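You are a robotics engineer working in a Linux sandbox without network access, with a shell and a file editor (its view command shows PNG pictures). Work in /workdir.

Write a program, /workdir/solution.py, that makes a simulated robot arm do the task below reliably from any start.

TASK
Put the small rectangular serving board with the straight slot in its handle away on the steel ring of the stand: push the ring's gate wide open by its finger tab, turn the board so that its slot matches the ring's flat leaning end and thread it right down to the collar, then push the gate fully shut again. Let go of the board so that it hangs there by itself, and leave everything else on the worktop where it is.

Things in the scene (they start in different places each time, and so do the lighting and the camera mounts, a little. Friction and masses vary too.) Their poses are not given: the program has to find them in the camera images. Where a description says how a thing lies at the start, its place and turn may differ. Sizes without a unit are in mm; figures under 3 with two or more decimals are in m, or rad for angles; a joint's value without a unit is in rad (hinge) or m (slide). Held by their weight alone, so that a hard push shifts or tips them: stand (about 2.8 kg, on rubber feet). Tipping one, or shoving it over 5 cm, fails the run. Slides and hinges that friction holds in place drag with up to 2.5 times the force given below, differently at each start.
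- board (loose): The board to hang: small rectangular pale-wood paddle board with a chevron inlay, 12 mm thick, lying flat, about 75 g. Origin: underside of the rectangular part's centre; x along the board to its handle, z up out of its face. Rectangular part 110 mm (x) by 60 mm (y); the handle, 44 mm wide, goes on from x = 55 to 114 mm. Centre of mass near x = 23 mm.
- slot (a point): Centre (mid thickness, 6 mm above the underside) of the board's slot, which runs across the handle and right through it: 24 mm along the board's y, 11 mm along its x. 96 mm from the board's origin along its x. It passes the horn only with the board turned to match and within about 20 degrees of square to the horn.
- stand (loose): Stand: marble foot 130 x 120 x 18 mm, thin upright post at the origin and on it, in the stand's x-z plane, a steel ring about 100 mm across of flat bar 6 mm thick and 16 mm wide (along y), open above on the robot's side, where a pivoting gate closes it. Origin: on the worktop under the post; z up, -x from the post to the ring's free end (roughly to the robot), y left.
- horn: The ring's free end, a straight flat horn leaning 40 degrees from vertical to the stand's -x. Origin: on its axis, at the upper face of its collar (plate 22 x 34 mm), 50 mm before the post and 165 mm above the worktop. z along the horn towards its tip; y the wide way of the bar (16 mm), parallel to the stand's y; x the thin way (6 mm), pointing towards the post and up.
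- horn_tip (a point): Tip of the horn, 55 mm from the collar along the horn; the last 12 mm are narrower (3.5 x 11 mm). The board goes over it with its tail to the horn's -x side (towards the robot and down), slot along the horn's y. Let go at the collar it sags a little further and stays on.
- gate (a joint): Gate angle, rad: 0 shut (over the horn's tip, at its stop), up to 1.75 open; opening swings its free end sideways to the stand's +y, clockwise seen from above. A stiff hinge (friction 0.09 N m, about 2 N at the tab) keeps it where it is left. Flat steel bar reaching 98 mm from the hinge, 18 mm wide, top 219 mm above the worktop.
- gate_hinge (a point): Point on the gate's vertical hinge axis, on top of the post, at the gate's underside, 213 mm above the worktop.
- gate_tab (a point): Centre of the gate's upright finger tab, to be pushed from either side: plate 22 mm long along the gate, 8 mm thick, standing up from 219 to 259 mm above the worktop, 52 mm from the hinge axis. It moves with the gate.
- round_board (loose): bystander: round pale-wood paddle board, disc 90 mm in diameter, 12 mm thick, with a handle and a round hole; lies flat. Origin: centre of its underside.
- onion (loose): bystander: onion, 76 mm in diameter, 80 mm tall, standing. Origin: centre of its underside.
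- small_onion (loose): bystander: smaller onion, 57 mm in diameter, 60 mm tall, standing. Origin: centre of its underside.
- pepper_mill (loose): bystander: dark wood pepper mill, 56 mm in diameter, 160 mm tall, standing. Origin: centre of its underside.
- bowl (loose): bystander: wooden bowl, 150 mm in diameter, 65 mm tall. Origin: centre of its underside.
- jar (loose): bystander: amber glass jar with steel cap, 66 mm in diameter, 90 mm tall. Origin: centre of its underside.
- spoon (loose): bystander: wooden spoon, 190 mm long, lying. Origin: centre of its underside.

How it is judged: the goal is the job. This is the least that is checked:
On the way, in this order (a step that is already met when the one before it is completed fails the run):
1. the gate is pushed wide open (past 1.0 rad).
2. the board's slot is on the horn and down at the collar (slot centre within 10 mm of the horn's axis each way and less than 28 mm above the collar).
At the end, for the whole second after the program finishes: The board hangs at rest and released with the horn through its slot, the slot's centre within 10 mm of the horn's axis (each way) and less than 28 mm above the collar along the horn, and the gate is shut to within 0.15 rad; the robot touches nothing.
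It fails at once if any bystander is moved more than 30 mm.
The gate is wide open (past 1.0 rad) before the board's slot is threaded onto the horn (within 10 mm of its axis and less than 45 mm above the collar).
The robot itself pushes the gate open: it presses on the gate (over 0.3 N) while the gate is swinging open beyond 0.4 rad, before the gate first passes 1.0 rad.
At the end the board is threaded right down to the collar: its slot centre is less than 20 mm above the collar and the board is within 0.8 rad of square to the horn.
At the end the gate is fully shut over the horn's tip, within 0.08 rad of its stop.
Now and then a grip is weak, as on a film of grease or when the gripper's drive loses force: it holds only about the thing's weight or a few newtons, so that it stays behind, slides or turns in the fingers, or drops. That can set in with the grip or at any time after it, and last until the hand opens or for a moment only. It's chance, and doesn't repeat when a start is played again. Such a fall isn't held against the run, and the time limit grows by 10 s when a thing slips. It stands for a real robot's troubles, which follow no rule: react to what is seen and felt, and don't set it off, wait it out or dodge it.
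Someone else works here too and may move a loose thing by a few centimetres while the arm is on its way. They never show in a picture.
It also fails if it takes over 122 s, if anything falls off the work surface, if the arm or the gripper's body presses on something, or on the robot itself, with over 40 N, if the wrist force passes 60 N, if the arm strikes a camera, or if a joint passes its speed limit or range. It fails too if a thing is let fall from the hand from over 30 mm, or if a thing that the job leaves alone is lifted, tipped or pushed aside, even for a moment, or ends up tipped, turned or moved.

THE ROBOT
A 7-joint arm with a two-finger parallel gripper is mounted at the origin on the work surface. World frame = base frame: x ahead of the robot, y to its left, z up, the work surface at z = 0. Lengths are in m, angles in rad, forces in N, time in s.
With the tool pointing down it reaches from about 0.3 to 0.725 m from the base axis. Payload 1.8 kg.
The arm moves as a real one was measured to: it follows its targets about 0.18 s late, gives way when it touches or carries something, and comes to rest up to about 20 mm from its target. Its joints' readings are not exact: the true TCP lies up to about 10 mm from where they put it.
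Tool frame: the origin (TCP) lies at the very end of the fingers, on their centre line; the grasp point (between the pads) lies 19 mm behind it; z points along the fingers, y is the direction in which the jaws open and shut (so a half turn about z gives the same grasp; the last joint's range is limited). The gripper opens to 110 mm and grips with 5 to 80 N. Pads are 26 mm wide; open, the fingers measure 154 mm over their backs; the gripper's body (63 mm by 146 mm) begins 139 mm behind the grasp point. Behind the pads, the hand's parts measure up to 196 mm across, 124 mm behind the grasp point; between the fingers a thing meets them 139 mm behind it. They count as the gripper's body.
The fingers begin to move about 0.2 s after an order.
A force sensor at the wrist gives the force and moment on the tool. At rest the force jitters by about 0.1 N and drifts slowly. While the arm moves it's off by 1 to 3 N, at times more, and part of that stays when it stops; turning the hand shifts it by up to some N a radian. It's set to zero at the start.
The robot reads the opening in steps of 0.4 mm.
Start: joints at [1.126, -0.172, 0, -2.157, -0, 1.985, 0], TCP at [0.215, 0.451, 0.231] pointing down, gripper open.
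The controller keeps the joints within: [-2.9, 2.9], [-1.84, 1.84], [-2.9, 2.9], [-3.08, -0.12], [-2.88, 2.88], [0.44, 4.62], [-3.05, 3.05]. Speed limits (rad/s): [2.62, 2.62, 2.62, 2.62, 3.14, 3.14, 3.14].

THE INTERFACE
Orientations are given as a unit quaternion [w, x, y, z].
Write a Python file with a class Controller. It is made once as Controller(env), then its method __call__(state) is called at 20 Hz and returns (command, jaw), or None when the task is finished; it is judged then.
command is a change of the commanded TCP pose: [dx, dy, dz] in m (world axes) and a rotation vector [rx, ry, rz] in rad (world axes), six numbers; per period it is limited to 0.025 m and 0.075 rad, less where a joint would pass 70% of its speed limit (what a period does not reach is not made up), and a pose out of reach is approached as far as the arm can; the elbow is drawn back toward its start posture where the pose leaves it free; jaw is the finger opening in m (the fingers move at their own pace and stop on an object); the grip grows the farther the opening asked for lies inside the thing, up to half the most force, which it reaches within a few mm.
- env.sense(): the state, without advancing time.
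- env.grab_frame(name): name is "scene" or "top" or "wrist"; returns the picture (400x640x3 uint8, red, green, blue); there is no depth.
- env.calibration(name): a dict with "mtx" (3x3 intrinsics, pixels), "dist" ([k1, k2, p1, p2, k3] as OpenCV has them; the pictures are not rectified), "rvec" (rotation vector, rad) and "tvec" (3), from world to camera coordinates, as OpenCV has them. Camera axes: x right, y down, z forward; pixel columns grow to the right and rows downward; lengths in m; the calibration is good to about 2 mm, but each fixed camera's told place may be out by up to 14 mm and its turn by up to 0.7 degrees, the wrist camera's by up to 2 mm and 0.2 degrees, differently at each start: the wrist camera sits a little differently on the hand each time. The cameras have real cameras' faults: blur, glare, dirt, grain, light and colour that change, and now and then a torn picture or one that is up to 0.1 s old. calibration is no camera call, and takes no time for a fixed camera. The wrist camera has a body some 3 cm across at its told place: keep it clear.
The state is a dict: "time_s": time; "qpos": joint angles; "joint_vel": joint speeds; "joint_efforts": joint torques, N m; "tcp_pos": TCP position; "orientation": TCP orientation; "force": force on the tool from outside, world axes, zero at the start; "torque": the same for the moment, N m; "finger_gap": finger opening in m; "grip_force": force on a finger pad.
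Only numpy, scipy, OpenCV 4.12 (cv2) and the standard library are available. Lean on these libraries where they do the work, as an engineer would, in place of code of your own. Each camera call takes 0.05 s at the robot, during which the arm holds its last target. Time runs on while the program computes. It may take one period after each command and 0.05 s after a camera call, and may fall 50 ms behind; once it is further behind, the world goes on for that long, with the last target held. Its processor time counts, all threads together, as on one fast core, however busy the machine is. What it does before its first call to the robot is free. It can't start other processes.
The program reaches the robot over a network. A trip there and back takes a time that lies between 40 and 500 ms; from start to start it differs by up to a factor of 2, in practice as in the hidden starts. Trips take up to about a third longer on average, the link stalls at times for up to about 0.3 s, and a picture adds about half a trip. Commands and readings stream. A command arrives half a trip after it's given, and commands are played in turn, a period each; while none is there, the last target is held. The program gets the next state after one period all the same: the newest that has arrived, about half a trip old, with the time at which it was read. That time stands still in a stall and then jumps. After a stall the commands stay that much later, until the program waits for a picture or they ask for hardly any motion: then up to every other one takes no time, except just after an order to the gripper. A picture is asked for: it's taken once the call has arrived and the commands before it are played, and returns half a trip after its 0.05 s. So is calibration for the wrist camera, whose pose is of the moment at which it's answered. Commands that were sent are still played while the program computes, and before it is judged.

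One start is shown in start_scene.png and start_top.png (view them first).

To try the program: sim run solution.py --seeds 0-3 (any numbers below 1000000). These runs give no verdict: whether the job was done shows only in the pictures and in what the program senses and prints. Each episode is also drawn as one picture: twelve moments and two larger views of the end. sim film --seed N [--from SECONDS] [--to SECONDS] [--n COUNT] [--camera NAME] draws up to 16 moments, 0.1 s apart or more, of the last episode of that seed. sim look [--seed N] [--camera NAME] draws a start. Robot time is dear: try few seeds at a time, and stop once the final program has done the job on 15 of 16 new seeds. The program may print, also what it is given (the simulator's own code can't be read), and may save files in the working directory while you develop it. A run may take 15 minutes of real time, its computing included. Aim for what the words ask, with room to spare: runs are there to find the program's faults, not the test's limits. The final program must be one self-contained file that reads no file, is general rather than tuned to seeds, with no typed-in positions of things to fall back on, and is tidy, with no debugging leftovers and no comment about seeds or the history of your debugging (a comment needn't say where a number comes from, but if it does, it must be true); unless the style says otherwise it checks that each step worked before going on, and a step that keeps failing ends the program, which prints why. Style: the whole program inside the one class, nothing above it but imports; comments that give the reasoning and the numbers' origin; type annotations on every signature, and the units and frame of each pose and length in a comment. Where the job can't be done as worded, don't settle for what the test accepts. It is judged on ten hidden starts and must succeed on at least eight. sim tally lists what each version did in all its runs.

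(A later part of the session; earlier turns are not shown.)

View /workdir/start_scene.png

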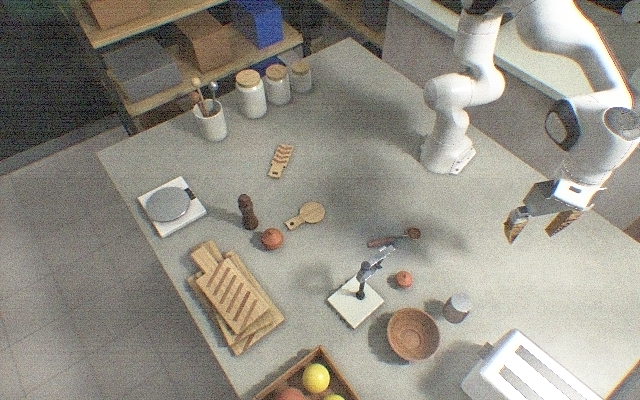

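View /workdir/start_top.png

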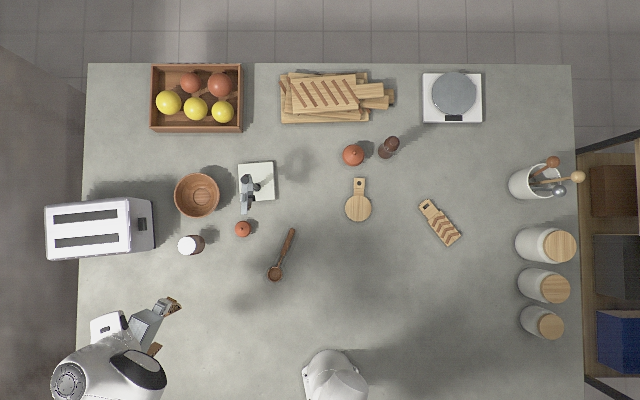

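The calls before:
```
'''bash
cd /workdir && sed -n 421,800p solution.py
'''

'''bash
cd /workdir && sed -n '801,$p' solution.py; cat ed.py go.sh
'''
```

```text
    # ------------------------------------------------------------------ planning

    def _grasp(self, lean: float, x: float, flip: bool = False) -> np.ndarray:
        """Tool pose in the board frame: jaws across the board, TCP at x (m).

        The hand leans towards the handle, and the lower corner of the 26 mm pads is level with
        the underside. The camera is on the handle's side, where it sees the slot, unless flipped.
        """
        return (self._pose([x, 0.0, 0.013 * abs(np.sin(lean))], pitch=lean) @ self._pose(yaw=np.pi, pitch=np.pi)
                @ self._pose(yaw=np.pi * flip))

    @staticmethod
    def _width(grasp: np.ndarray) -> float:
        """Width (m) of the board where a grasp (tool pose, board frame) takes it."""
        return 0.044 if grasp[0, 3] > 0.055 else 0.060

    def _choose_grasp(self) -> tuple[np.ndarray, bool]:
        """A grasp (tool pose, board frame) for threading or, failing that, for moving the board."""
        for serves, room in ((True, 0.02), (False, 0.002)):
            grasp = self._best_grasp(self.board, serves, room)
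            if grasp is not None:
                return grasp, serves
        raise RuntimeError("the board lies where the hand cannot get at it")

    def _best_grasp(self, board: np.ndarray, for_threading: bool, room: float,
                    margin: float = 0.0) -> np.ndarray | None:
        """The roomiest grasp that keeps the hand at least `room` (m) from tall things.

        With an upright grasp the hand would lean back 40 degrees at the horn, which folds the arm
        too far when the stand is near; a leaning grasp takes up part of that angle. Grasps near
        the centre of mass are preferred, as the board does not turn in them by its own weight.
        """
        if for_threading:
            options = product((0.17, 0.26, 0.35, 0.44, 0.52, 0.61), (0.018, 0.032, 0.003, -0.015), [False])
        else:
            options = product(np.arange(-3, 4) * 0.2, (0.018, 0.038, 0.0, -0.02, -0.04, 0.078), [False, True])
        nearby = self.clutter[np.linalg.norm(self.clutter - board[:3, 3], axis=1) < 0.22]
        best, best_merit = None, -np.inf
        for lean, x, flip in options:
            grasp = self._grasp(lean, x, flip)
            tool, gap = board @ grasp, self._width(grasp) + self.OPEN
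            if not (self._reachable(tool, margin) and self._reachable(self._shifted(tool, 0.08 * self.UP))):
                continue
            if for_threading and not self._threadable(np.linalg.inv(grasp), 0.015):
                continue
            # The horn and the gate overhang, so the whole way down must be clear.
            clear = self._clearance([self._shifted(tool, z * self.UP) for z in np.linspace(0.0, 0.2, 5)], gap).min()
            fingers = self._distance(nearby, tool, self._hand_boxes(gap)[:6])
            merit = (min(clear, 0.04) + 4 * min(fingers, 0.01) - 0.15 * abs(x - 0.018)
                     - 0.015 * abs(lean - 0.35 * for_threading) - 0.003 * abs(self._turn(self.trail[-1], tool)))
            if clear > room and merit > best_merit:
                best, best_merit = grasp, merit
        return best

    def _threadable(self, held: np.ndarray, margin: float = 0.0) -> bool:
        """Whether the arm can thread a board that has this pose in the tool frame."""
        poses = [self._slot_at(position, held) for position in (np.zeros(3), self.RUN_IN, self.FAR_LOOK)]
        # A hand that leant forward would bring its camera down on the hinge.
        upright = poses[0][:3, 2] @ self.stand[:3, 0] > -0.2
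        return upright and all(self._reachable(pose, margin) for pose in poses)

    def _wrist_place(self, tool: np.ndarray) -> tuple[float, float]:
        """Distance (m) from shoulder to wrist, and the hand's heading relative to the arm (rad).

        Franka geometry: shoulder 333 mm up, wrist 348 mm behind the TCP and 88 mm inwards.
        """
        flange = self._apply(tool, [0.0, 0.0, -0.348])
        bearing = np.arctan2(flange[1], flange[0])
        outward = np.cross(tool[:3, 2], [-np.sin(bearing), np.cos(bearing), 0.0])
        wrist = flange - 0.088 * outward / np.linalg.norm(outward)
        heading = (self._yaw(tool) - bearing + np.pi) % (2 * np.pi) - np.pi
        return float(np.linalg.norm(wrist - 0.333 * self.UP)), heading

    def _reachable(self, tool: np.ndarray, margin: float = 0.0) -> bool:
        """The elbow spans 0.198 to 0.719 m and the last joint 3.05 rad; both are kept off their ends."""
        span, heading = self._wrist_place(tool)
        return 0.225 + min(margin, 0.015) < span < 0.695 and abs(heading) < 2.88 - margin and tool[2, 2] < -0.6

    def _drawn_in(self, tool: np.ndarray) -> np.ndarray:
        """The tool pose, moved towards the base if need be: high up, the arm reaches less far."""
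        excess = max(self._wrist_place(tool)[0] - 0.695, 0.0)  # m
        return self._shifted(tool, -1.1 * excess * tool[:3, 3] * [1, 1, 0] / np.hypot(*tool[:2, 3]))

    def _hand_boxes(self, gap: float) -> list[tuple[Numbers, Numbers]]:
        """Low and high corners (m, tool frame) of boxes round the hand, the fingers' six first."""
        boxes = []
        # The fingers thicken from the tips to their carriers: (z from, z to, thickness).
        for z0, z1, thick in ((-0.02, 0.0, 0.008), (-0.07, -0.02, 0.023), (-0.16, -0.07, 0.043)):
            boxes += [((-0.014, gap / 2, z0), (0.014, gap / 2 + thick, z1)),
                      ((-0.014, -gap / 2 - thick, z0), (0.014, -gap / 2, z1))]
        camera = self.mount[:3, 3]
        return boxes + [((-0.032, -0.073, -0.25), (0.032, 0.073, -0.158)), (camera - 0.018, camera + 0.018),
                        ((-0.06, -0.06, -0.40), (0.09, 0.06, -0.25))]

    def _distance(self, points: np.ndarray, frame: np.ndarray, boxes: list[tuple[Numbers, Numbers]]) -> float:
        """Least distance (m) from world points to boxes given in a frame at the pose `frame`."""
        local = self._apply(np.linalg.inv(frame), points)[:, None]
        low, high = np.array(boxes).transpose(1, 0, 2)
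        return float(np.linalg.norm(local - np.clip(local, low, high), axis=2).min(initial=1.0))

    def _stand_points(self) -> np.ndarray:
        """World points (m) on the stand's edges."""
        return self._place(self.stand_model, np.arange(0, len(self.stand_model.edges), 5), self.stand, self.gate)[:, :3]

    def _clearance(self, tools: Sequence[np.ndarray], gap: float, held: np.ndarray | None = None) -> np.ndarray:
        """Distance (m) of the hand, and of a held board, from the mill and the stand's upper part, per tool pose."""
        stand = self._stand_points()
        mills = (np.pad(self.mills, ((0, 0), (0, 1)))[:, None] + self.mill_shape).reshape(-1, 3)
        points = np.vstack([mills, stand[stand[:, 2] > 0.05]])
        hand, board = self._hand_boxes(gap), [((-0.055, -0.03, 0.0), (0.114, 0.03, 0.012))]
        return np.array([min(self._distance(points, tool, hand),
                             1.0 if held is None else self._distance(points, tool @ held, board)) for tool in tools])

    def _travel(self, goal: np.ndarray) -> Steps:
        """Moves to a tool pose by the lowest route that keeps 40 mm from the tall things, or comes nearest to it."""
        start = self.trail[-1]
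        # TCP heights in m: above the onions and the jar, above the mill, above the tab.
        heights = [0.125, 0.205, 0.30]
        if np.linalg.norm(self._difference(goal, start) * [1, 1, 0, 0.1, 0.1, 0.1]) < 0.035:
            # A small sidestep needs no lifting.
            heights.insert(0, min(start[2, 3], goal[2, 3] + 0.1))
        routes = []
        for height in heights:
            up, over = (self._drawn_in(self._shifted(pose, max(height - pose[2, 3], 0.0) * self.UP)) for pose in (start, goal))
            poses = [pose for a, b, count in ((start, up, 5), (up, over, 16), (over, goal, 5))
                     for pose in self._between(a, b, np.linspace(0, 1, count))]
            shortfall = np.maximum(0.04 - self._clearance(poses, max(self.jaw, self.state["finger_gap"]), self.held), 0.0)  # m
            routes.append((np.sum(shortfall ** 4) ** 0.25 + 0.02 * height, (up, over, goal)))
            if not shortfall.any():
                break
        for corner in min(routes, key=itemgetter(0))[1]:
            yield from self._move(corner, 0.28 if self.held is None else 0.2)

    # ------------------------------------------------------------------ motion

    def _step(self, pose: np.ndarray, trim: bool = True, along_path: bool = False) -> np.ndarray:
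        """The command for the next wanted tool pose.

        Joint friction leaves the arm millimetres short of its target. In slow motion that error,
        taken against the pose wanted one lag ago, is integrated into the command; with a board in
        the hand it is taken at the slot. Corrections still on their way are discounted (a Smith
        predictor), and error along the path, mostly error of the lag, is ignored unless asked for.
        """
        if self.held is not None and self.state["finger_gap"] < self.width + self.EMPTY:
            self.held = None
            raise self.Setback("the board has slipped out of the fingers")
        command = self._difference(pose, self.trail[-1])
        self.trail.append(pose)
        correction = np.zeros(6)
        focus = self._focus()
        late = [self.trail[-1 - self.lag + k] @ focus for k in (-3, 0, 3)]
        velocity = self._difference(late[2], late[0]).reshape(2, 3) / (6 * self.PERIOD)  # m/s and rad/s
        if trim and np.linalg.norm(velocity[0]) < 0.09:
            error = self._difference(late[1], self._tool() @ focus)
            error[:3] += (late[0] + late[2] - 2 * late[1])[:3, 3] / 4  # the arm rounds off corners
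            error = (error - 0.7 * np.sum(self.trims, axis=0)).reshape(2, 3)
            along = velocity / np.hypot(np.linalg.norm(velocity, axis=1), [0.002, 0.01])[:, None]
            along[0] *= not along_path
            error -= along * np.sum(along * error, axis=1, keepdims=True)
            correction = np.r_[0.3 * np.clip(error[0], -0.01, 0.01), 0.06 * np.clip(error[1], -0.1, 0.1)]
        self.trims.append(correction)
        return command + correction

    def _focus(self) -> np.ndarray:
        """Pose in the tool frame of the point whose place matters: the slot of a held board, or else the TCP."""
        return np.eye(4) if self.held is None else self.held @ self._pose(self.SLOT)

    def _move(self, goal: np.ndarray, speed: float = 0.15) -> Steps:
        """Straight move to a tool pose at a mean speed (m/s); a slow move also turns slowly.

        A mean of 0.85 rad/s peaks just under the command limit of 1.5 rad/s, and 1 rad/s in the last
        joint well under its own. The square root keeps the acceleration below 1.4 m/s^2.
        """
        start = self.trail[-1]
        distance = np.linalg.norm(goal[:3, 3] - start[:3, 3])
        turn = np.hypot(self._turn(start, goal), np.arccos(np.clip(goal[:3, 2] @ start[:3, 2], -1, 1)))
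        spin = abs(self._wrist_place(goal)[1] - self._wrist_place(start)[1])  # rad, about the last joint
        if distance > 1e-5 or turn > 1e-4:
            duration = max(distance / speed, turn / min(0.85, speed / 0.15), spin, 1.9 * np.sqrt(distance), 0.15)  # s
            for pose in self._between(start, goal, self._ease(round(duration / self.PERIOD))):
                yield self._step(pose)

    def _rise(self, height: float, speed: float) -> Steps:
        """Goes up by the height (m) after a descent, and comes to rest.

        When the friction in the joints changes sides the hand swings some 10 mm away from the
        base, so it is first drawn in by as much.
        """
        inward = -self.trail[-1][:3, 3] * [1, 1, 0] / np.hypot(*self.trail[-1][:2, 3])
        for share in (0.5, 0.5):
            yield self._step(self._shifted(self.trail[-1], share * (0.008 * inward + 0.006 * self.UP)), False)
        yield from self._move(self._shifted(self.trail[-1], (height - 0.006) * self.UP), speed)
        yield from self._settle(0.015)

    def _settle(self, tolerance: float, timeout: float = 1.8) -> Steps:
        """Holds the wanted pose until the arm rests within the tolerance (m) of it, or the time is up."""
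        focus = self._focus()
        errors = []  # m, world
        while len(errors) * self.PERIOD < timeout:
            errors.append(self._difference(self.trail[-1] @ focus, self._tool() @ focus)[:3])
            if (len(errors) > self.lag and np.linalg.norm(errors[-1]) < tolerance
                    and np.linalg.norm(errors[-1] - errors[-3]) < min(tolerance / 2, 0.001)):
                break
            yield self._step(self.trail[-1], np.linalg.norm(errors[-1]) > tolerance / 2)
        yield from self._wait(0.2)

    def _wait(self, duration: float) -> Steps:
        for _ in range(round(duration / self.PERIOD)):
            yield self._step(self.trail[-1], False)

    def _feel(self, direction: np.ndarray, distance: float, speed: float, limit: float,
              give: float = 0.0, stray: float = 1.0) -> Steps:
        """Creeps along a world direction until it meets `limit` N of resistance; returns whether it did.

        give: m/s per N with which the hand yields to sideways force. stray: error (m) off the
        line beyond which it slows down for the trim to catch up. What was sent during the lag
        is taken back at a touch, so that the hand is left resting lightly.
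        """
        rest = np.mean(self.forces, axis=0)
        idle = 0  # periods since the end of the way
        while idle < self.lag + 2:
            force = np.mean(list(self.forces)[-2:], axis=0) - rest
            if -force @ direction > limit:
                yield self._step(self.trail[-self.lag - 5], False)
                yield from self._wait(self.lag * self.PERIOD)
                return True
            sideways = force - (force @ direction) * direction
            # The first 0.7 N may be sensor drift.
            sideways *= max(1 - 0.7 / (np.linalg.norm(sideways) + 1e-9), 0.0)
            astray = np.linalg.norm(np.cross(self._difference(self.trail[-1] @ self._focus(), self._tool() @ self._focus())[:3], direction))
            advance = min(speed * self.PERIOD * np.clip(2 - astray / stray, 0.3, 1.0), distance)  # m
            distance -= advance
            idle += advance == 0
            yield self._step(self._shifted(self.trail[-1], advance * direction + give * sideways * self.PERIOD), not idle)
        return False

    def _turn(self, start: np.ndarray, goal: np.ndarray) -> float:
        """Turn about the vertical (rad) between tool poses, the way round that the last joint can go."""
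        headings = [self._wrist_place(pose)[1] for pose in (start, goal)]
        bearings = [self._yaw(pose) - heading for pose, heading in zip((start, goal), headings)]
        return headings[1] - headings[0] + (bearings[1] - bearings[0] + np.pi) % (2 * np.pi) - np.pi

    def _between(self, start: np.ndarray, goal: np.ndarray, shares: np.ndarray) -> np.ndarray:
        """Tool poses at the given shares of the straight way from start to goal."""
        turn = self._turn(start, goal) * self.UP
        first, last = Rotation.from_matrix([start[:3, :3], goal[:3, :3]])
        tilt = (Rotation.from_rotvec(-turn) * last * first.inv()).as_rotvec()
        poses = start + shares[:, None, None] * (goal - start)
        poses[:, :3, :3] = (Rotation.from_rotvec(np.outer(shares, turn)) * Rotation.from_rotvec(np.outer(shares, tilt))
                            * first).as_matrix()
        return poses

    @staticmethod
    def _ease(count: int) -> np.ndarray:
        return 0.5 - 0.5 * np.cos(np.pi * np.arange(1, count + 1) / count)

    # ------------------------------------------------------------------ looking

    def _see_stand(self, reach: float) -> None:
        """Updates the stand, the gate and a held board; the stand may be `reach` (m) from where it was."""
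        for attempt in range(4):
            view = self._wrist_view() if self.held is None else self._see_held_board()
            if self.held is not None or self._on_horn(self.board):
                self._hide_board(view, self.board)
            # Each failed picture widens the search.
            turn = 0.3 if reach > 0.03 or attempt else 0.0  # rad
            if self._fit_stand(view, 0.07 if attempt else reach, turn, 0.35 if attempt < 2 else 1.75):
                return
        raise RuntimeError("the wrist camera does not show the stand and its gate")

    def _fit_stand(self, view: SimpleNamespace, reach: float, turn: float, swing: float) -> bool:
        """Updates the stand and gate from a view if it shows them; the ranges (m, rad) are those of _search."""
        fit = self._search(view, self.stand_model, self._upright(self.stand, self.stand_model), self.gate, reach, turn,
                           (0.01, 0.008, 0.015, 0.05, 0.1), swing)
        seen = fit.score > self.SEEN and fit.gate_score > 0.25
        if seen:
            self.stand, self.gate = fit.pose, fit.gate
        return seen

    def _see_lying_board(self) -> SimpleNamespace:
        """Updates the pose of the board on the worktop, and returns the view."""
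        for attempt in range(2):
            view = self._wrist_view()
            guess = self._spot_board(view, self.board[:2, 3], 0.25) if attempt else self.board
            if guess is None:
                continue
            fits = [self._search(view, model, self._level(guess), 0.0, 0.06, 0.24, (0.01, 0.008, 0.05, 0.1, 1.0))
                    for model in self.board_models]
            # The bare outline fits either face, so it counts only when it fits clearly better.
            down = int(0.7 * fits[1].score > fits[0].score)
            if fits[down].score > (self.OUTLINE_SEEN if down else self.SEEN):
                self.face, pose = self.board_models[down], fits[down].pose
                # A slight tilt is only the error of the fit; a larger one is a board resting on something.
                self.board = self._upright(pose, self.face) if pose[2, 2] > np.cos(0.07) else pose
                return view
        raise self.Setback("the board is not where it was")

    def _see_held_board(self) -> SimpleNamespace:
        """Updates the board's pose in the hand, and returns the view."""
        spread = (0.005, 0.005, 0.04, 0.05, 1.0)
        for _ in range(2):
            view = self._wrist_view()
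            tool = self._tool()
            # A slipping board turns about the line between the pads. A fit that is one chevron out
            # can score 0.65, so anything less clear than that is settled by a wide search.
            for pitches, reach, enough in ((np.arange(-1, 3) * 0.05, 0.018, 0.68), (np.arange(-9, 10) * 0.1, 0.03, self.SEEN)):
                fit = max((self._search(view, self.face, tool @ self._pose(pitch=pitch) @ self.held, 0.0, reach, 0.0, spread)
                           for pitch in pitches), key=attrgetter("score"))
                if fit.score > enough:
                    self.board, self.held = fit.pose, np.linalg.inv(tool) @ fit.pose
                    return view
        raise self.Setback("the board is not seen in the fingers")

    def _hangs(self, view: SimpleNamespace) -> bool:
        """Looks for the board on the horn, updating its pose; returns whether it is down at the collar."""
        # Let go, the board sags by about 0.4 rad until the slot jams on the bar, 2 mm off its axis.
        horn, off_axis = self.stand @ self.horn, -0.002
        guesses = [horn @ self._pose([off_axis, 0.0, z], pitch=-sag) @ self._pose(-self.SLOT)
                   for z, sag in product((0.008, 0.015, 0.023, 0.031, 0.04), (0.3, 0.42))]
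        fit = max((self._search(view, self.face, guess, 0.0, 0.006, 0.0, (0.002, 0.002, 0.05, 0.05, 1.0))
                   for guess in guesses), key=attrgetter("score"))
        if fit.score > self.SEEN:
            self._hide_board(view, fit.pose)
            self._fit_stand(view, 0.006, 0.0, 0.0)
            horn = self.stand @ self.horn
            # Depth is the least certain part of a fit, so the slot is slid along the line of sight onto the bar.
            slot = self._slot_on_horn(fit.pose)
            sight = slot - self._apply(np.linalg.inv(horn), view.eye)  # m, horn frame
            slide = np.clip((off_axis - slot[0]) / sight[0], -0.08, 0.08) * sight
            board = self._shifted(fit.pose, horn[:3, :3] @ slide)
            if self._on_horn(board):
                self.board = board
                return self._slot_on_horn(board)[2] < 0.018
        self.board = self._level(self.board)
        return False

    def _update_obstacles(self, view: SimpleNamespace) -> None:
        """Refreshes the things round the board from a wrist view, as far as they are seen."""
        for mill in self.mills:
            points, likeness = self._mill_likeness(view, mill, 0.08)
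            # Along the line of sight many places look alike, so the nearest of them is favoured.
            likeness *= np.exp(-0.5 * np.sum((points - mill) ** 2, axis=2) / 0.03 ** 2)
            if likeness.max() > 0.45:
                mill[:] = points.reshape(-1, 2)[likeness.argmax()]
        centre = self.board[:2, 3]
        far = np.abs(self.clutter[:, :2] - centre).max(1) > 0.14
        self.clutter = np.vstack([self.clutter[far], self._spot_clutter(view, centre, 0.14)])

    def _spot_board(self, view: SimpleNamespace, centre: Numbers = (0.45, 0.0), half: float = 0.52) -> np.ndarray | None:
        """Pose of the board lying anywhere in the given square (m, world), if it is seen."""
        for model, enough in zip(self.board_models, (self.SEEN, self.OUTLINE_SEEN)):
            fit = self._spot(view, model, np.arange(60) * np.pi / 30, centre, half)
            if fit.score > enough:
                return fit.pose
        return None

    def _spot_mills(self, view: SimpleNamespace) -> np.ndarray:
        """World x and y (m) of the spots near the board that look most like the pepper mill."""
        points, likeness = self._mill_likeness(view, self.board[:2, 3], 0.32)
        # Things out of reach, or beyond the stand as seen from the board, are not in the way.
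        beyond = (points[..., 1] - self.stand[1, 3]) * (self.board[1, 3] - self.stand[1, 3]) < 0
        likeness *= (np.linalg.norm(points, axis=2) < 0.83) & ~beyond
        peaks = likeness == cv2.dilate(likeness, np.ones((21, 21)))
        return points[peaks & (likeness > max(0.65 * likeness.max(), 0.12))]

    def _mill_likeness(self, view: SimpleNamespace, centre: Numbers, half: float) -> tuple[np.ndarray, np.ndarray]:
        """World x and y (m) of a square's cells, and how dark and reddish an upright column on each looks (0 to 1)."""
        dark, seen = 0.0, 0.0
        for z in (0.015, 0.05, 0.085, 0.12, 0.15):  # m, up the mill
            points, colour, free = self._plan_view(view, centre, half, z)
            dark += free * np.clip(-colour[..., 0] / 0.35, 0, 1) * np.clip((colour[..., 0] - colour[..., 1]) / 0.12, 0, 1)
            seen += np.float32(free)
        # Parts hidden by the hand do not count, as long as most of the column is in view.
        likeness = cv2.GaussianBlur(dark, (0, 0), 3.5) / np.maximum(cv2.GaussianBlur(seen, (0, 0), 3.5), 3.0)
        return points[..., :2], likeness * self._off_board(points)

    def _spot_clutter(self, view: SimpleNamespace, centre: Numbers, half: float) -> np.ndarray:
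        """World points (m) on things other than the board, in the given square (m, world).

        Wood has more red than blue, compared with the worktop, and is taken to lie flat. Onions
```

```text
        have far more red than green too, and are taken to be widest 40 mm up and to reach 70 mm.
        """
        found = []
        for heights, channel, least in (((0.012,), 2, 0.2), ((0.04, 0.07), 1, 0.35)):
            points, colour, free = self._plan_view(view, centre, half, heights[0])
            mask = (cv2.blur(colour[..., 0] - colour[..., channel], (3, 3)) > least) & free & self._off_board(points)
            mask = cv2.morphologyEx(np.uint8(mask), cv2.MORPH_OPEN, np.ones((3, 3)))
            found += [points[::2, ::2][mask[::2, ::2] > 0] * [1, 1, 0] + z * self.UP for z in heights]
        return np.vstack(found)

    def _off_board(self, points: np.ndarray) -> np.ndarray:
        """Which world points lie more than 6 mm outside the rectangle round the board."""
        local = self._apply(np.linalg.inv(self.board), points)
        return (np.abs(local[..., 0] - 0.0295) > 0.0905) | (np.abs(local[..., 1]) > 0.036)

    # ------------------------------------------------------------------ pictures

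    def _top_view(self) -> SimpleNamespace:
        calibration = self.env.calibration("top")
        return self._make_view(self.env.grab_frame("top"), calibration, self._camera_pose(calibration))

    def _wrist_view(self) -> SimpleNamespace:
        """A wrist picture with the hand masked out. The arm must be at rest."""
        image = self.env.grab_frame("wrist")
        self.state = self.env.sense()
        tool, gap = self._tool(), self.state["finger_gap"]
        view = self._make_view(image, self.wrist, tool @ self.mount)
        # Outlines in m, tool frame, a few mm larger than the fingers and the body.
        for side in (1, -1):
            outline = ((-0.003, 0.003), (0.007, 0.003), (-0.003, -0.16), (0.05, -0.11), (0.05, -0.16))
            self._hide(view, self._apply(tool, [[x, side * (gap / 2 + y), z] for x in (-0.016, 0.016) for y, z in outline]))
        self._hide(view, self._apply(tool, list(product((-0.1, 0.035), (-0.2, 0.2), [-0.155]))))
        return view

    @staticmethod
    def _make_view(image: np.ndarray, calibration: dict, camera: np.ndarray) -> SimpleNamespace:
        """A picture made ready for fitting; camera is the camera's pose.

        matrix projects world points to pixels, free marks the usable pixels, and weak is the
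        relative contrast per pixel that grain alone gives.
        """
        mtx = np.asarray(calibration["mtx"], float)
        if np.any(calibration["dist"]):
            image = cv2.undistort(image, mtx, np.asarray(calibration["dist"], float))
        rgb = cv2.GaussianBlur(np.float32(image), (0, 0), 0.6) + 10
        log = np.log(rgb)
        grain = np.median(np.linalg.norm(log[1:300:4, ::4] - log[:299:4, ::4], axis=2))
        return SimpleNamespace(rgb=rgb, log=log, eye=camera[:3, 3], matrix=mtx @ np.linalg.inv(camera)[:3],
                               weak=max(0.013, float(grain)), maps=None,
                               free=np.pad(np.ones(np.subtract(image.shape[:2], 8), np.uint8), 4))

    def _hide(self, view: SimpleNamespace, points: np.ndarray) -> None:
        """Masks out the convex hull of world points (m)."""
        cv2.fillConvexPoly(view.free, cv2.convexHull(np.int32(np.round(self._project(view, points)))), 0)
        view.maps = None

    def _hide_board(self, view: SimpleNamespace, board: np.ndarray) -> None:
        for xs, y in (((-0.058, 0.058), 0.033), ((0.05, 0.117), 0.025)):  # m, board frame, 3 mm oversize
            self._hide(view, self._apply(board, list(product(xs, (-y, y), (0.0, 0.012)))))

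    @staticmethod
    def _project(view: SimpleNamespace, points: np.ndarray) -> np.ndarray:
        rays = points @ view.matrix[:, :3].T + view.matrix[:, 3]
        return rays[..., :2] / np.maximum(rays[..., 2:], 0.01)

    @staticmethod
    def _sample(image: np.ndarray, pixels: np.ndarray, method: int = cv2.INTER_LINEAR) -> np.ndarray:
        return cv2.remap(image, np.float32(pixels), None, method, borderMode=cv2.BORDER_REPLICATE)

    def _plan_view(self, view: SimpleNamespace, centre: Numbers, half: float,
                   z: float) -> tuple[np.ndarray, np.ndarray, np.ndarray]:
        """A square (m, world) of the plane at height z, in 3.5 mm cells, the top camera's pixel size.

        Returns the cells' world points, their log colour relative to the worktop, and which are in view.
        """
        steps = np.arange(-round(half / 0.0035), round(half / 0.0035) + 1) * 0.0035
        points = np.stack(np.meshgrid(centre[0] + steps, centre[1] + steps, [z]), -1)[:, :, 0]
        pixels = self._project(view, points)
        colour, free = self._sample(view.log, pixels), self._sample(view.free, pixels, cv2.INTER_NEAREST) > 0
        return points, colour - np.median(colour[free] if free.any() else colour[0], axis=0), free

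    # ------------------------------------------------------------------ model fitting

    def _spot(self, view: SimpleNamespace, model: SimpleNamespace, yaws: np.ndarray,
              centre: Numbers = (0.45, 0.0), half: float = 0.52) -> SimpleNamespace:
        """Finds a thing on the worktop by correlating its pale top face's edges with the picture's gradient.

        The default square (m, world) covers the arm's reach.
        """
        face = model.edges[model.edges[:, 12:15].any(1) & (model.edges[:, 8] > 0.9)]
        points, colour, free = self._plan_view(view, centre, half, face[0, 2])
        cell = points[0, 1, 0] - points[0, 0, 0]  # m
        level = colour @ np.float32(model.tints[0])
        gradient = np.stack([cv2.Sobel(level, -1, k, 1 - k, scale=0.125) for k in (1, 0)])
        gradient *= free / (np.linalg.norm(gradient, axis=0) + view.weak)
        best, best_yaw = np.zeros(free.shape), np.zeros(free.shape)
        for yaw in yaws:
            edges = self._moved(face, self._pose(yaw=yaw))
            normal = np.cross(edges[:, 3:6], self.UP)
            normal *= np.sign(np.sum(normal * edges[:, 12:15], 1))[:, None]
            kernel = np.zeros((71, 71, 2), np.float32)
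            columns, rows = (np.round(edges[:, :2] / cell).astype(int) + 35).T
            np.add.at(kernel, (rows, columns), normal[:, :2])
            score = sum(cv2.filter2D(gradient[k], -1, kernel[..., k], borderType=cv2.BORDER_CONSTANT) for k in (0, 1))
            best_yaw[score > best], best = yaw, np.maximum(best, score)
        best *= (np.linalg.norm(points[..., :2], axis=2) < 0.8) & (best == cv2.dilate(best, np.ones((7, 7))))
        peaks = zip(*np.unravel_index(np.argsort(-best, None)[:3], best.shape))
        return max((self._search(view, model, self._pose(points[peak] * [1, 1, 0], best_yaw[peak]), 0.05, 0.006, 0.06,
                                 (0.01, 0.003, 0.003, 0.1, 0.1)) for peak in peaks), key=attrgetter("score"))

    def _search(self, view: SimpleNamespace, model: SimpleNamespace, guess: np.ndarray, gate: float,
                reach: float, turn: float, spread: Numbers, swing: float = 0.0) -> SimpleNamespace:
        """Tries a grid of poses within `reach` (m) and `turn` (rad) in the guess's x-y plane, and fits the best.

        The gate's angle is searched for within `swing` (rad) of the given one.
        """
        shifts = np.arange(-round(reach / 0.003), round(reach / 0.003) + 1) * 0.003
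        grid = np.stack(np.meshgrid(shifts, shifts, [0.0]), -1).reshape(-1, 3) @ guess[:3, :3].T
        found = []
        for yaw in np.arange(-round(turn / 0.06), round(turn / 0.06) + 1) * 0.06:
            poses = np.tile(guess @ self._pose(model.pivot, yaw) @ self._pose(-model.pivot), (len(grid), 1, 1))
            poses[:, :3, 3] += grid
            support = self._support(view, model, poses, gate)
            found.append((support.max(), poses[support.argmax()]))
        fits = []
        for _, pose in sorted(found, key=itemgetter(0), reverse=True)[:2]:
            fits.append(self._fit(view, model, pose, gate, spread))
        best = max(fits, key=attrgetter("score"))
        if swing:
            angles = np.unique(np.clip(gate + np.arange(-swing, swing + 0.01, 0.05), 0.0, 1.75))
            support = [self._support(view, model, best.pose[None], angle, True)[0] for angle in angles]
            fits += [self._fit(view, model, best.pose, angles[k], spread, (1.5, 1.0, 0.7)) for k in np.argsort(support)[-4:]]
        return max(fits, key=attrgetter("score"))

    def _support(self, view: SimpleNamespace, model: SimpleNamespace, poses: np.ndarray, gate: float,
                 only_gate: bool = False) -> np.ndarray:
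        """How well the picture's edges agree in place and direction with the model at each of some like poses."""
        if view.maps is None:
            dx, dy = (cv2.Sobel(view.log, -1, k, 1 - k, scale=0.125) for k in (1, 0))
            xx, yy, xy = (cv2.transform(image, np.ones((1, 3))) for image in (dx * dx, dy * dy, dx * dy))
            maps = []
            for angle in np.arange(8) * np.pi / 8:
                c, s = float(np.cos(angle)), float(np.sin(angle))
                across = c * c * xx + 2 * c * s * xy + s * s * yy
                edge = across / (across + 6 * (xx + yy - across) + (2 * view.weak) ** 2)
                # Blurring bridges the grid; taking off the local mean discounts busy patches.
                maps.append((cv2.GaussianBlur(edge, (0, 0), 1.3) - 0.7 * cv2.blur(edge, (15, 15))) * view.free)
            view.maps = np.stack(maps)
        middle = poses[len(poses) // 2]
        index = np.flatnonzero(model.on_gate & (model.edges[:, 8] > 0.9)) if only_gate else self._visible(view, model, middle, gate)
        if len(index) == 0:
            return np.zeros(len(poses))
        edges = self._place(model, index[::max(1, len(index) // 130)], np.eye(4), gate)
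        across = self._directions(view, self._moved(edges, middle))[2]
        layer = np.int32(np.round(np.arctan2(across[:, 1], across[:, 0]) * 8 / np.pi)) % 8
        rays = np.float32(view.matrix @ poses).transpose(1, 0, 2) @ np.float32(np.c_[edges[:, :3], np.ones(len(edges))].T)
        rows, columns = view.free.shape
        u, v = (np.int32(np.clip(rays[k] / np.maximum(rays[2], 0.01) + 0.5, 0, size - 1)) for k, size in ((0, columns), (1, rows)))
        return view.maps.ravel()[(layer * rows + v) * columns + u].mean(1)

    def _fit(self, view: SimpleNamespace, model: SimpleNamespace, pose: np.ndarray, gate: float,
             spread: Numbers, widths: Numbers = (3.0, 2.0, 1.5, 1.0, 0.7, 0.7)) -> SimpleNamespace:
        """Pulls the model's edges onto the picture's by reweighted Gauss-Newton steps with a narrowing search.

        spread: how far the start may be out in world x and y (m), z (m), tilt, yaw and gate angle (rad).
        widths: how far off (pixels) an edge is looked for in each step.
        The scores are the shares of the edges in view, of the whole and of the gate, that are confirmed.
        """
        prior = np.diag(np.asarray(spread)[[0, 0, 1, 2, 2, 3, 4]] ** -2.0)
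        total = np.zeros(7)
        for stage, width in enumerate(widths):
            if stage % 3 == 0:
                index = self._visible(view, model, pose, gate)
                if len(index) < 30:
                    return SimpleNamespace(pose=pose, gate=gate, score=0.0, gate_score=0.0)
            edges, on_gate = self._place(model, index, pose, gate), model.on_gate[index]
            pixel, _, across = self._directions(view, edges)
            free = self._sample(view.free, pixel[None], cv2.INTER_NEAREST)[0] > 0
            miss, strength = self._find_edges(view, edges, model.tints, width)
            strength = strength * free
            # Pixels across each edge per m of shift, per rad of turn about the pivot, and per rad of the gate.
            pivot = self._apply(pose, model.pivot)
            depth = edges[:, :3] @ view.matrix[2, :3] + view.matrix[2, 3]
            pull = (across @ view.matrix[:2, :3] - np.sum(across * pixel, 1)[:, None] * view.matrix[2, :3]) / depth[:, None]
            twist = np.cross(edges[:, :3] - pivot, pull)
            jacobian = np.c_[pull, twist, -(twist @ pose[:3, 2]) * on_gate]
            step = np.zeros(7)
            for _ in range(4):
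                weight = 0.5 * strength / (1 + ((miss - jacobian @ step) / width) ** 2) ** 2
                step = np.linalg.solve(jacobian.T @ (weight[:, None] * jacobian) + prior,
                                       jacobian.T @ (weight * miss) - prior @ total)
            total += step
            change = np.eye(4)
            change[:3, :3] = cv2.Rodrigues(step[3:6])[0]
            change[:3, 3] = pivot + step[:3] - change[:3, :3] @ pivot
            pose, gate = change @ pose, gate + step[6]
        match = strength * np.exp(-0.5 * ((miss - jacobian @ step) / 0.6) ** 2)
        return SimpleNamespace(pose=pose, gate=gate, score=match.sum() / max(free.sum(), 0.4 * len(free)),
                               gate_score=match[on_gate].sum() / max(free[on_gate].sum(), 20))

    def _find_edges(self, view: SimpleNamespace, edges: np.ndarray, tints: np.ndarray,
                    width: float) -> tuple[np.ndarray, np.ndarray]:
        """Offset (pixels) and strength (0 to 1) of the likeliest picture edge across each model edge point."""
        pixel, along, across = self._directions(view, edges)
        reach = np.ceil(2 * width + 1.5)
        offsets = np.arange(-reach, reach + 0.1, 0.5)
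        line = pixel[:, None] + offsets[:, None] * across[:, None]
        profile = sum(self._sample(view.rgb, line + k * along[:, None]) for k in (-1, 0, 1))
        change = (profile[:, 2:] - profile[:, :-2]) / profile.mean(1, keepdims=True)
        # Where the paler side is known, edges of the other sign (shadows, halos) are ignored. It is
        # not known between two faces that are both in view.
        paler = self._project(view, edges[:, :3] + 1e-4 * edges[:, 12:15]) - pixel
        signed = np.maximum((np.sign(np.sum(paler * across, 1))[:, None, None] * (change @ tints.T)).max(2), 0)
        sight = view.eye - edges[:, :3]
        facing = np.minimum(np.sum(sight * edges[:, 6:9], 1), np.sum(sight * edges[:, 9:12], 1))
        crease = (facing > 0.25 * np.linalg.norm(sight, axis=1)) & (np.sum(edges[:, 6:9] * edges[:, 9:12], 1) < 0.5)
        slope = np.where((edges[:, 12:15].any(1) & ~crease)[:, None], signed, np.linalg.norm(change, axis=2))
        left, middle, right = slope[:, :-2], slope[:, 1:-1], slope[:, 2:]
        peak = (middle >= left) & (middle > right)
        where = peak * (offsets[2:-2] + 0.25 * (right - left) / np.maximum(2 * middle - left - right, 1e-6))
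        strength = peak * middle ** 2 / (middle ** 2 + (2 * view.weak) ** 2)
        best = np.arange(len(edges)), np.argmax(strength * np.exp(-0.5 * (where / width) ** 2), 1)
        return where[best], strength[best]

    def _directions(self, view: SimpleNamespace, edges: np.ndarray) -> tuple[np.ndarray, np.ndarray, np.ndarray]:
        """Pixel of each world edge point, and the unit directions along and across its edge in the picture."""
        pixel = self._project(view, edges[:, :3])
        along = self._project(view, edges[:, :3] + 1e-4 * edges[:, 3:6]) - pixel
        along /= np.linalg.norm(along, axis=1, keepdims=True) + 1e-12
        return pixel, along, along[:, ::-1] * [1, -1]

    def _visible(self, view: SimpleNamespace, model: SimpleNamespace, pose: np.ndarray, gate: float) -> np.ndarray:
        """Indices of the edge points that face the camera and are not behind the model's own solids."""
        edges = self._place(model, np.arange(len(model.edges)), np.eye(4), gate)
        sight = self._apply(np.linalg.inv(pose), view.eye) - edges[:, :3]
        sight /= np.linalg.norm(sight, axis=1, keepdims=True)
        end_on, front1, front2 = (np.sum(sight * edges[:, k:k + 3], 1) for k in (3, 6, 9))
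        index = np.flatnonzero((np.maximum(front1, front2) > 0.1) & (np.abs(end_on) < 0.93))
        swing = self._pose(yaw=-gate)
        for frame, low, high, on_gate in model.solids:
            inverse = np.linalg.inv(swing @ frame if on_gate else frame)
            start, ray = self._apply(inverse, edges[index, :3]), sight[index] @ inverse[:3, :3].T + 1e-12
            # The boxes are shrunk by 0.3 mm so that they do not hide their own edges.
            a, b = (low + 0.0003 - start) / ray, (high - 0.0003 - start) / ray
            index = index[np.maximum(a, b).min(1) < np.maximum(np.minimum(a, b).max(1), 0)]
        return index

    def _place(self, model: SimpleNamespace, index: np.ndarray, pose: np.ndarray, gate: float) -> np.ndarray:
        """The chosen edge points of a model at a pose and gate angle."""
        edges = model.edges[index]
        return self._moved(np.where(model.on_gate[index, None], self._moved(edges, self._pose(yaw=-gate)), edges), pose)

    # ------------------------------------------------------------------ models
    # An edge point is a row of five vectors in the thing's frame: position (m), direction, the normals
    # of the two faces that meet there, and the way to the paler side (zero if that is not known).
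    # Solids are boxes that hide edges: (pose in the thing's frame, low corner, high corner, on the gate).

    def _make_stand(self) -> SimpleNamespace:
        """Stand model; m, stand frame (collar and horn: horn frame).

        Sizes are the task's. The foot's 20 mm offset and bevel, the hub, the post and the course
        of the ring were measured in wrist pictures.
        """
        same, box = np.eye(4), self._rectangle
        parts = [(box(-0.0442, 0.0842, 0.0592), 0.002, 0.018, same, False),  # foot
                 (box(-0.011, 0.011, 0.017), -0.003, 0.0, self.horn, False),  # collar
                 (box(-0.003, 0.003, 0.008), 0.0, 0.043, self.horn, False),  # horn
                 (box(-0.00175, 0.00175, 0.0055), 0.043, 0.055, self.horn, False),  # its tip
                 (box(-0.098, -0.011, 0.009), 0.213, 0.219, same, True),  # gate
                 (box(-0.063, -0.041, 0.004), 0.219, 0.259, same, True)]  # tab
        edges = [self._moved(self._prism(outline, z0, z1, k == 0), frame) for k, (outline, z0, z1, frame, _) in enumerate(parts)]
        on_gate = np.concatenate([np.full(len(rows), part[4]) for rows, part in zip(edges, parts)])
        turns = np.arange(24) * np.pi / 12
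        hub = self._prism(0.0125 * np.c_[np.cos(turns), np.sin(turns)], 0.213, 0.2225, False)
        hub = hub[hub[:, 8] > 0.9]  # only its upper rim is a sharp edge
        parts += [(box(-0.011, 0.011, 0.011), 0.203, 0.2225, same, False), (box(-0.007, 0.007, 0.007), 0.018, 0.135, same, False)]
        ring = np.array([(-47, 160), (-45, 147), (-31, 137), (-13, 135), (6, 137), (21, 149), (24, 170), (17, 190), (4, 203)]) / 1000
        for (x, z), (dx, dz) in zip(ring, np.diff(ring, axis=0)):
            parts.append((box(-0.004, 0.004, 0.009), 0.0, np.hypot(dx, dz), self._pose([x, 0.0, z], pitch=np.arctan2(dx, dz)), False))
        return SimpleNamespace(
            edges=np.vstack([*edges, hub]), on_gate=np.r_[on_gate, np.zeros(len(hub), bool)],
            solids=[(frame, np.r_[outline.min(0), z0], np.r_[outline.max(0), z1], gate) for outline, z0, z1, frame, gate in parts],
            pivot=np.array([0.0, 0.0, 0.2]), tints=np.full((1, 3), 0.58))

    def _make_board(self, inlay: bool) -> SimpleNamespace:
        """Board model; m, board frame.

        Sizes are the task's. The chevrons and the step at the handle's end were measured in wrist
        pictures. The tints weigh red, green and blue into what counts as paler: the first goes by
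        brightness and hue, the second by hue alone, for a board in the hand's shadow.
        """
        half = np.array([[-55, -30], [55, -30], [55, -22], [110.5, -22], [110.5, -16], [114, -16]]) / 1000
        edges = [self._prism(np.vstack([half, half[::-1] * [1, -1]]), 0.0, 0.012, True),
                 self._prism(self._rectangle(0.0905, 0.1015, 0.012)[::-1], 0.0, 0.012, True)]
        for stripe, side, flank in product(range(4 * inlay), (1, -1), (1, -1)):
            x = -0.0318 + 0.0243 * stripe + 0.0062 * flank
            edges.append(self._edge(np.array([x, 0.003 * side, 0.012]), np.array([x - 0.0097, 0.024 * side, 0.012]),
                                    self.UP, self.UP, np.array([flank, 0.0, 0.0])))
        blocks = np.array([(-55, 55, -30, 30), (50, 90.5, -22, 22), (101.5, 110.5, -22, 22), (101.5, 114, -16, 16),
                           (50, 110.5, 12, 22), (50, 110.5, -22, -12)]) / 1000
        return SimpleNamespace(
            edges=np.vstack(edges), on_gate=np.zeros(sum(map(len, edges)), bool),
            solids=[(np.eye(4), np.array([x0, y0, 0.0]), np.array([x1, y1, 0.012]), False) for x0, x1, y0, y1 in blocks],
            pivot=np.array([0.03, 0.0, 0.006]), tints=np.array([[1.0, 1.0, -0.8], [2.0, 0.0, -2.0]]))

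    def _prism(self, outline: np.ndarray, z0: float, z1: float, pale: bool) -> np.ndarray:
        """Edge points of an anticlockwise outline (m) drawn out from z0 to z1; pale: paler than what is round it."""
        low, high = (np.c_[outline, np.full(len(outline), z)] for z in (z0, z1))
        sides = np.cross(np.roll(low, -1, 0) - low, self.UP)
        sides /= np.linalg.norm(sides, axis=1, keepdims=True)
        rows = []
        for k, side in enumerate(np.roll(sides, 1, 0)):
            rows += [self._edge(high[k - 1], high[k], self.UP, side, -side * pale),
                     self._edge(low[k - 1], low[k], -self.UP, side, -side * pale)]
            if not pale:
                rows.append(self._edge(low[k], high[k], side, sides[k], np.zeros(3)))
        return np.vstack(rows)

    @staticmethod
    def _edge(a: np.ndarray, b: np.ndarray, face1: np.ndarray, face2: np.ndarray, paler: np.ndarray) -> np.ndarray:
        """Edge points about 3 mm apart from a to b (m)."""
        length = np.linalg.norm(b - a)
        count = max(1, round(length / 0.003))
        points = a + np.outer((np.arange(count) + 0.5) / count, b - a)
        return np.c_[points, np.tile(np.r_[(b - a) / length, face1, face2, paler], (count, 1))]

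    @staticmethod
    def _rectangle(x0: float, x1: float, half_y: float) -> np.ndarray:
        return np.array([[x0, -half_y], [x1, -half_y], [x1, half_y], [x0, half_y]])

    @staticmethod
    def _moved(edges: np.ndarray, pose: np.ndarray) -> np.ndarray:
        moved = (edges.reshape(-1, 3) @ pose[:3, :3].T).reshape(-1, 15)
        moved[:, :3] += pose[:3, 3]
        return moved

    # ------------------------------------------------------------------ poses

    def _tool(self) -> np.ndarray:
        """The tool pose as last read."""
        pose = np.eye(4)
        pose[:3, :3] = Rotation.from_quat(self.state["orientation"], scalar_first=True).as_matrix()
        pose[:3, 3] = self.state["tcp_pos"]
        return pose

    @staticmethod
    def _camera_pose(calibration: dict) -> np.ndarray:
        inverse = np.eye(4)
        inverse[:3, :3] = cv2.Rodrigues(np.asarray(calibration["rvec"], float))[0]
        inverse[:3, 3] = np.ravel(calibration["tvec"])
        return np.linalg.inv(inverse)

    @staticmethod
    def _pose(position: Numbers = (0.0, 0.0, 0.0), yaw: float = 0.0, pitch: float = 0.0) -> np.ndarray:
        """Pose at a position (m), turned about z and then about its own y. Yaw and pitch pi point a tool down."""
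        pose = np.eye(4)
        pose[:3, :3] = Rotation.from_euler("ZY", [yaw, pitch]).as_matrix()
        pose[:3, 3] = position
        return pose

    def _level(self, pose: np.ndarray, keep_height: bool = False) -> np.ndarray:
        """The pose without its tilt, set on the worktop unless its height is kept."""
        return self._pose(pose[:3, 3] * [1, 1, keep_height], self._yaw(pose))

    def _upright(self, pose: np.ndarray, model: SimpleNamespace) -> np.ndarray:
        """The pose without its tilt, with the model's pivot, which is measured best, left where it is."""
        pivot = self._pose(model.pivot)
        return self._level(pose @ pivot, True) @ np.linalg.inv(pivot)

    @staticmethod
    def _yaw(pose: np.ndarray) -> float:
        return float(np.arctan2(pose[1, 0], pose[0, 0]))

    @staticmethod
    def _shifted(pose: np.ndarray, shift: np.ndarray) -> np.ndarray:
        """The pose moved by a shift in m along the world axes."""
        shifted = pose.copy()
        shifted[:3, 3] += shift
        return shifted

    @staticmethod
    def _apply(pose: np.ndarray, points: Any) -> np.ndarray:
        return np.asarray(points) @ pose[:3, :3].T + pose[:3, 3]

    @staticmethod
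    def _difference(goal: np.ndarray, start: np.ndarray) -> np.ndarray:
        """Shift (m) and rotation vector (rad) from start to goal, world axes."""
        return np.r_[goal[:3, 3] - start[:3, 3], Rotation.from_matrix(goal[:3, :3] @ start[:3, :3].T).as_rotvec()]
class Ed:
    def __init__(s,f='solution.py'): s.f=f; s.s=open(f).read()
    def rep(s,a,b):
        assert s.s.count(a)==1,(s.s.count(a),a); s.s=s.s.replace(a,b)
    def span(s,a,b,new):
        assert s.s.count(a)==1,(s.s.count(a),a); i=s.s.index(a); j=s.s.index(b,i); s.s=s.s[:i]+new+s.s[j:]
    def save(s): open(s.f,'w').write(s.s)
cat solution.py devtail.py > dev.py; sim run dev.py --seeds $1 > last.txt; cat last.txt >> all.txt
if [ -n "$2" ]; then grep -E "^seed [0-9]+:|peaks|Setback|Stopped|Done|weak|saved|path|put down|Error|hangs|picked|Trace" last.txt | cut -c1-210; else cat last.txt; fi
```

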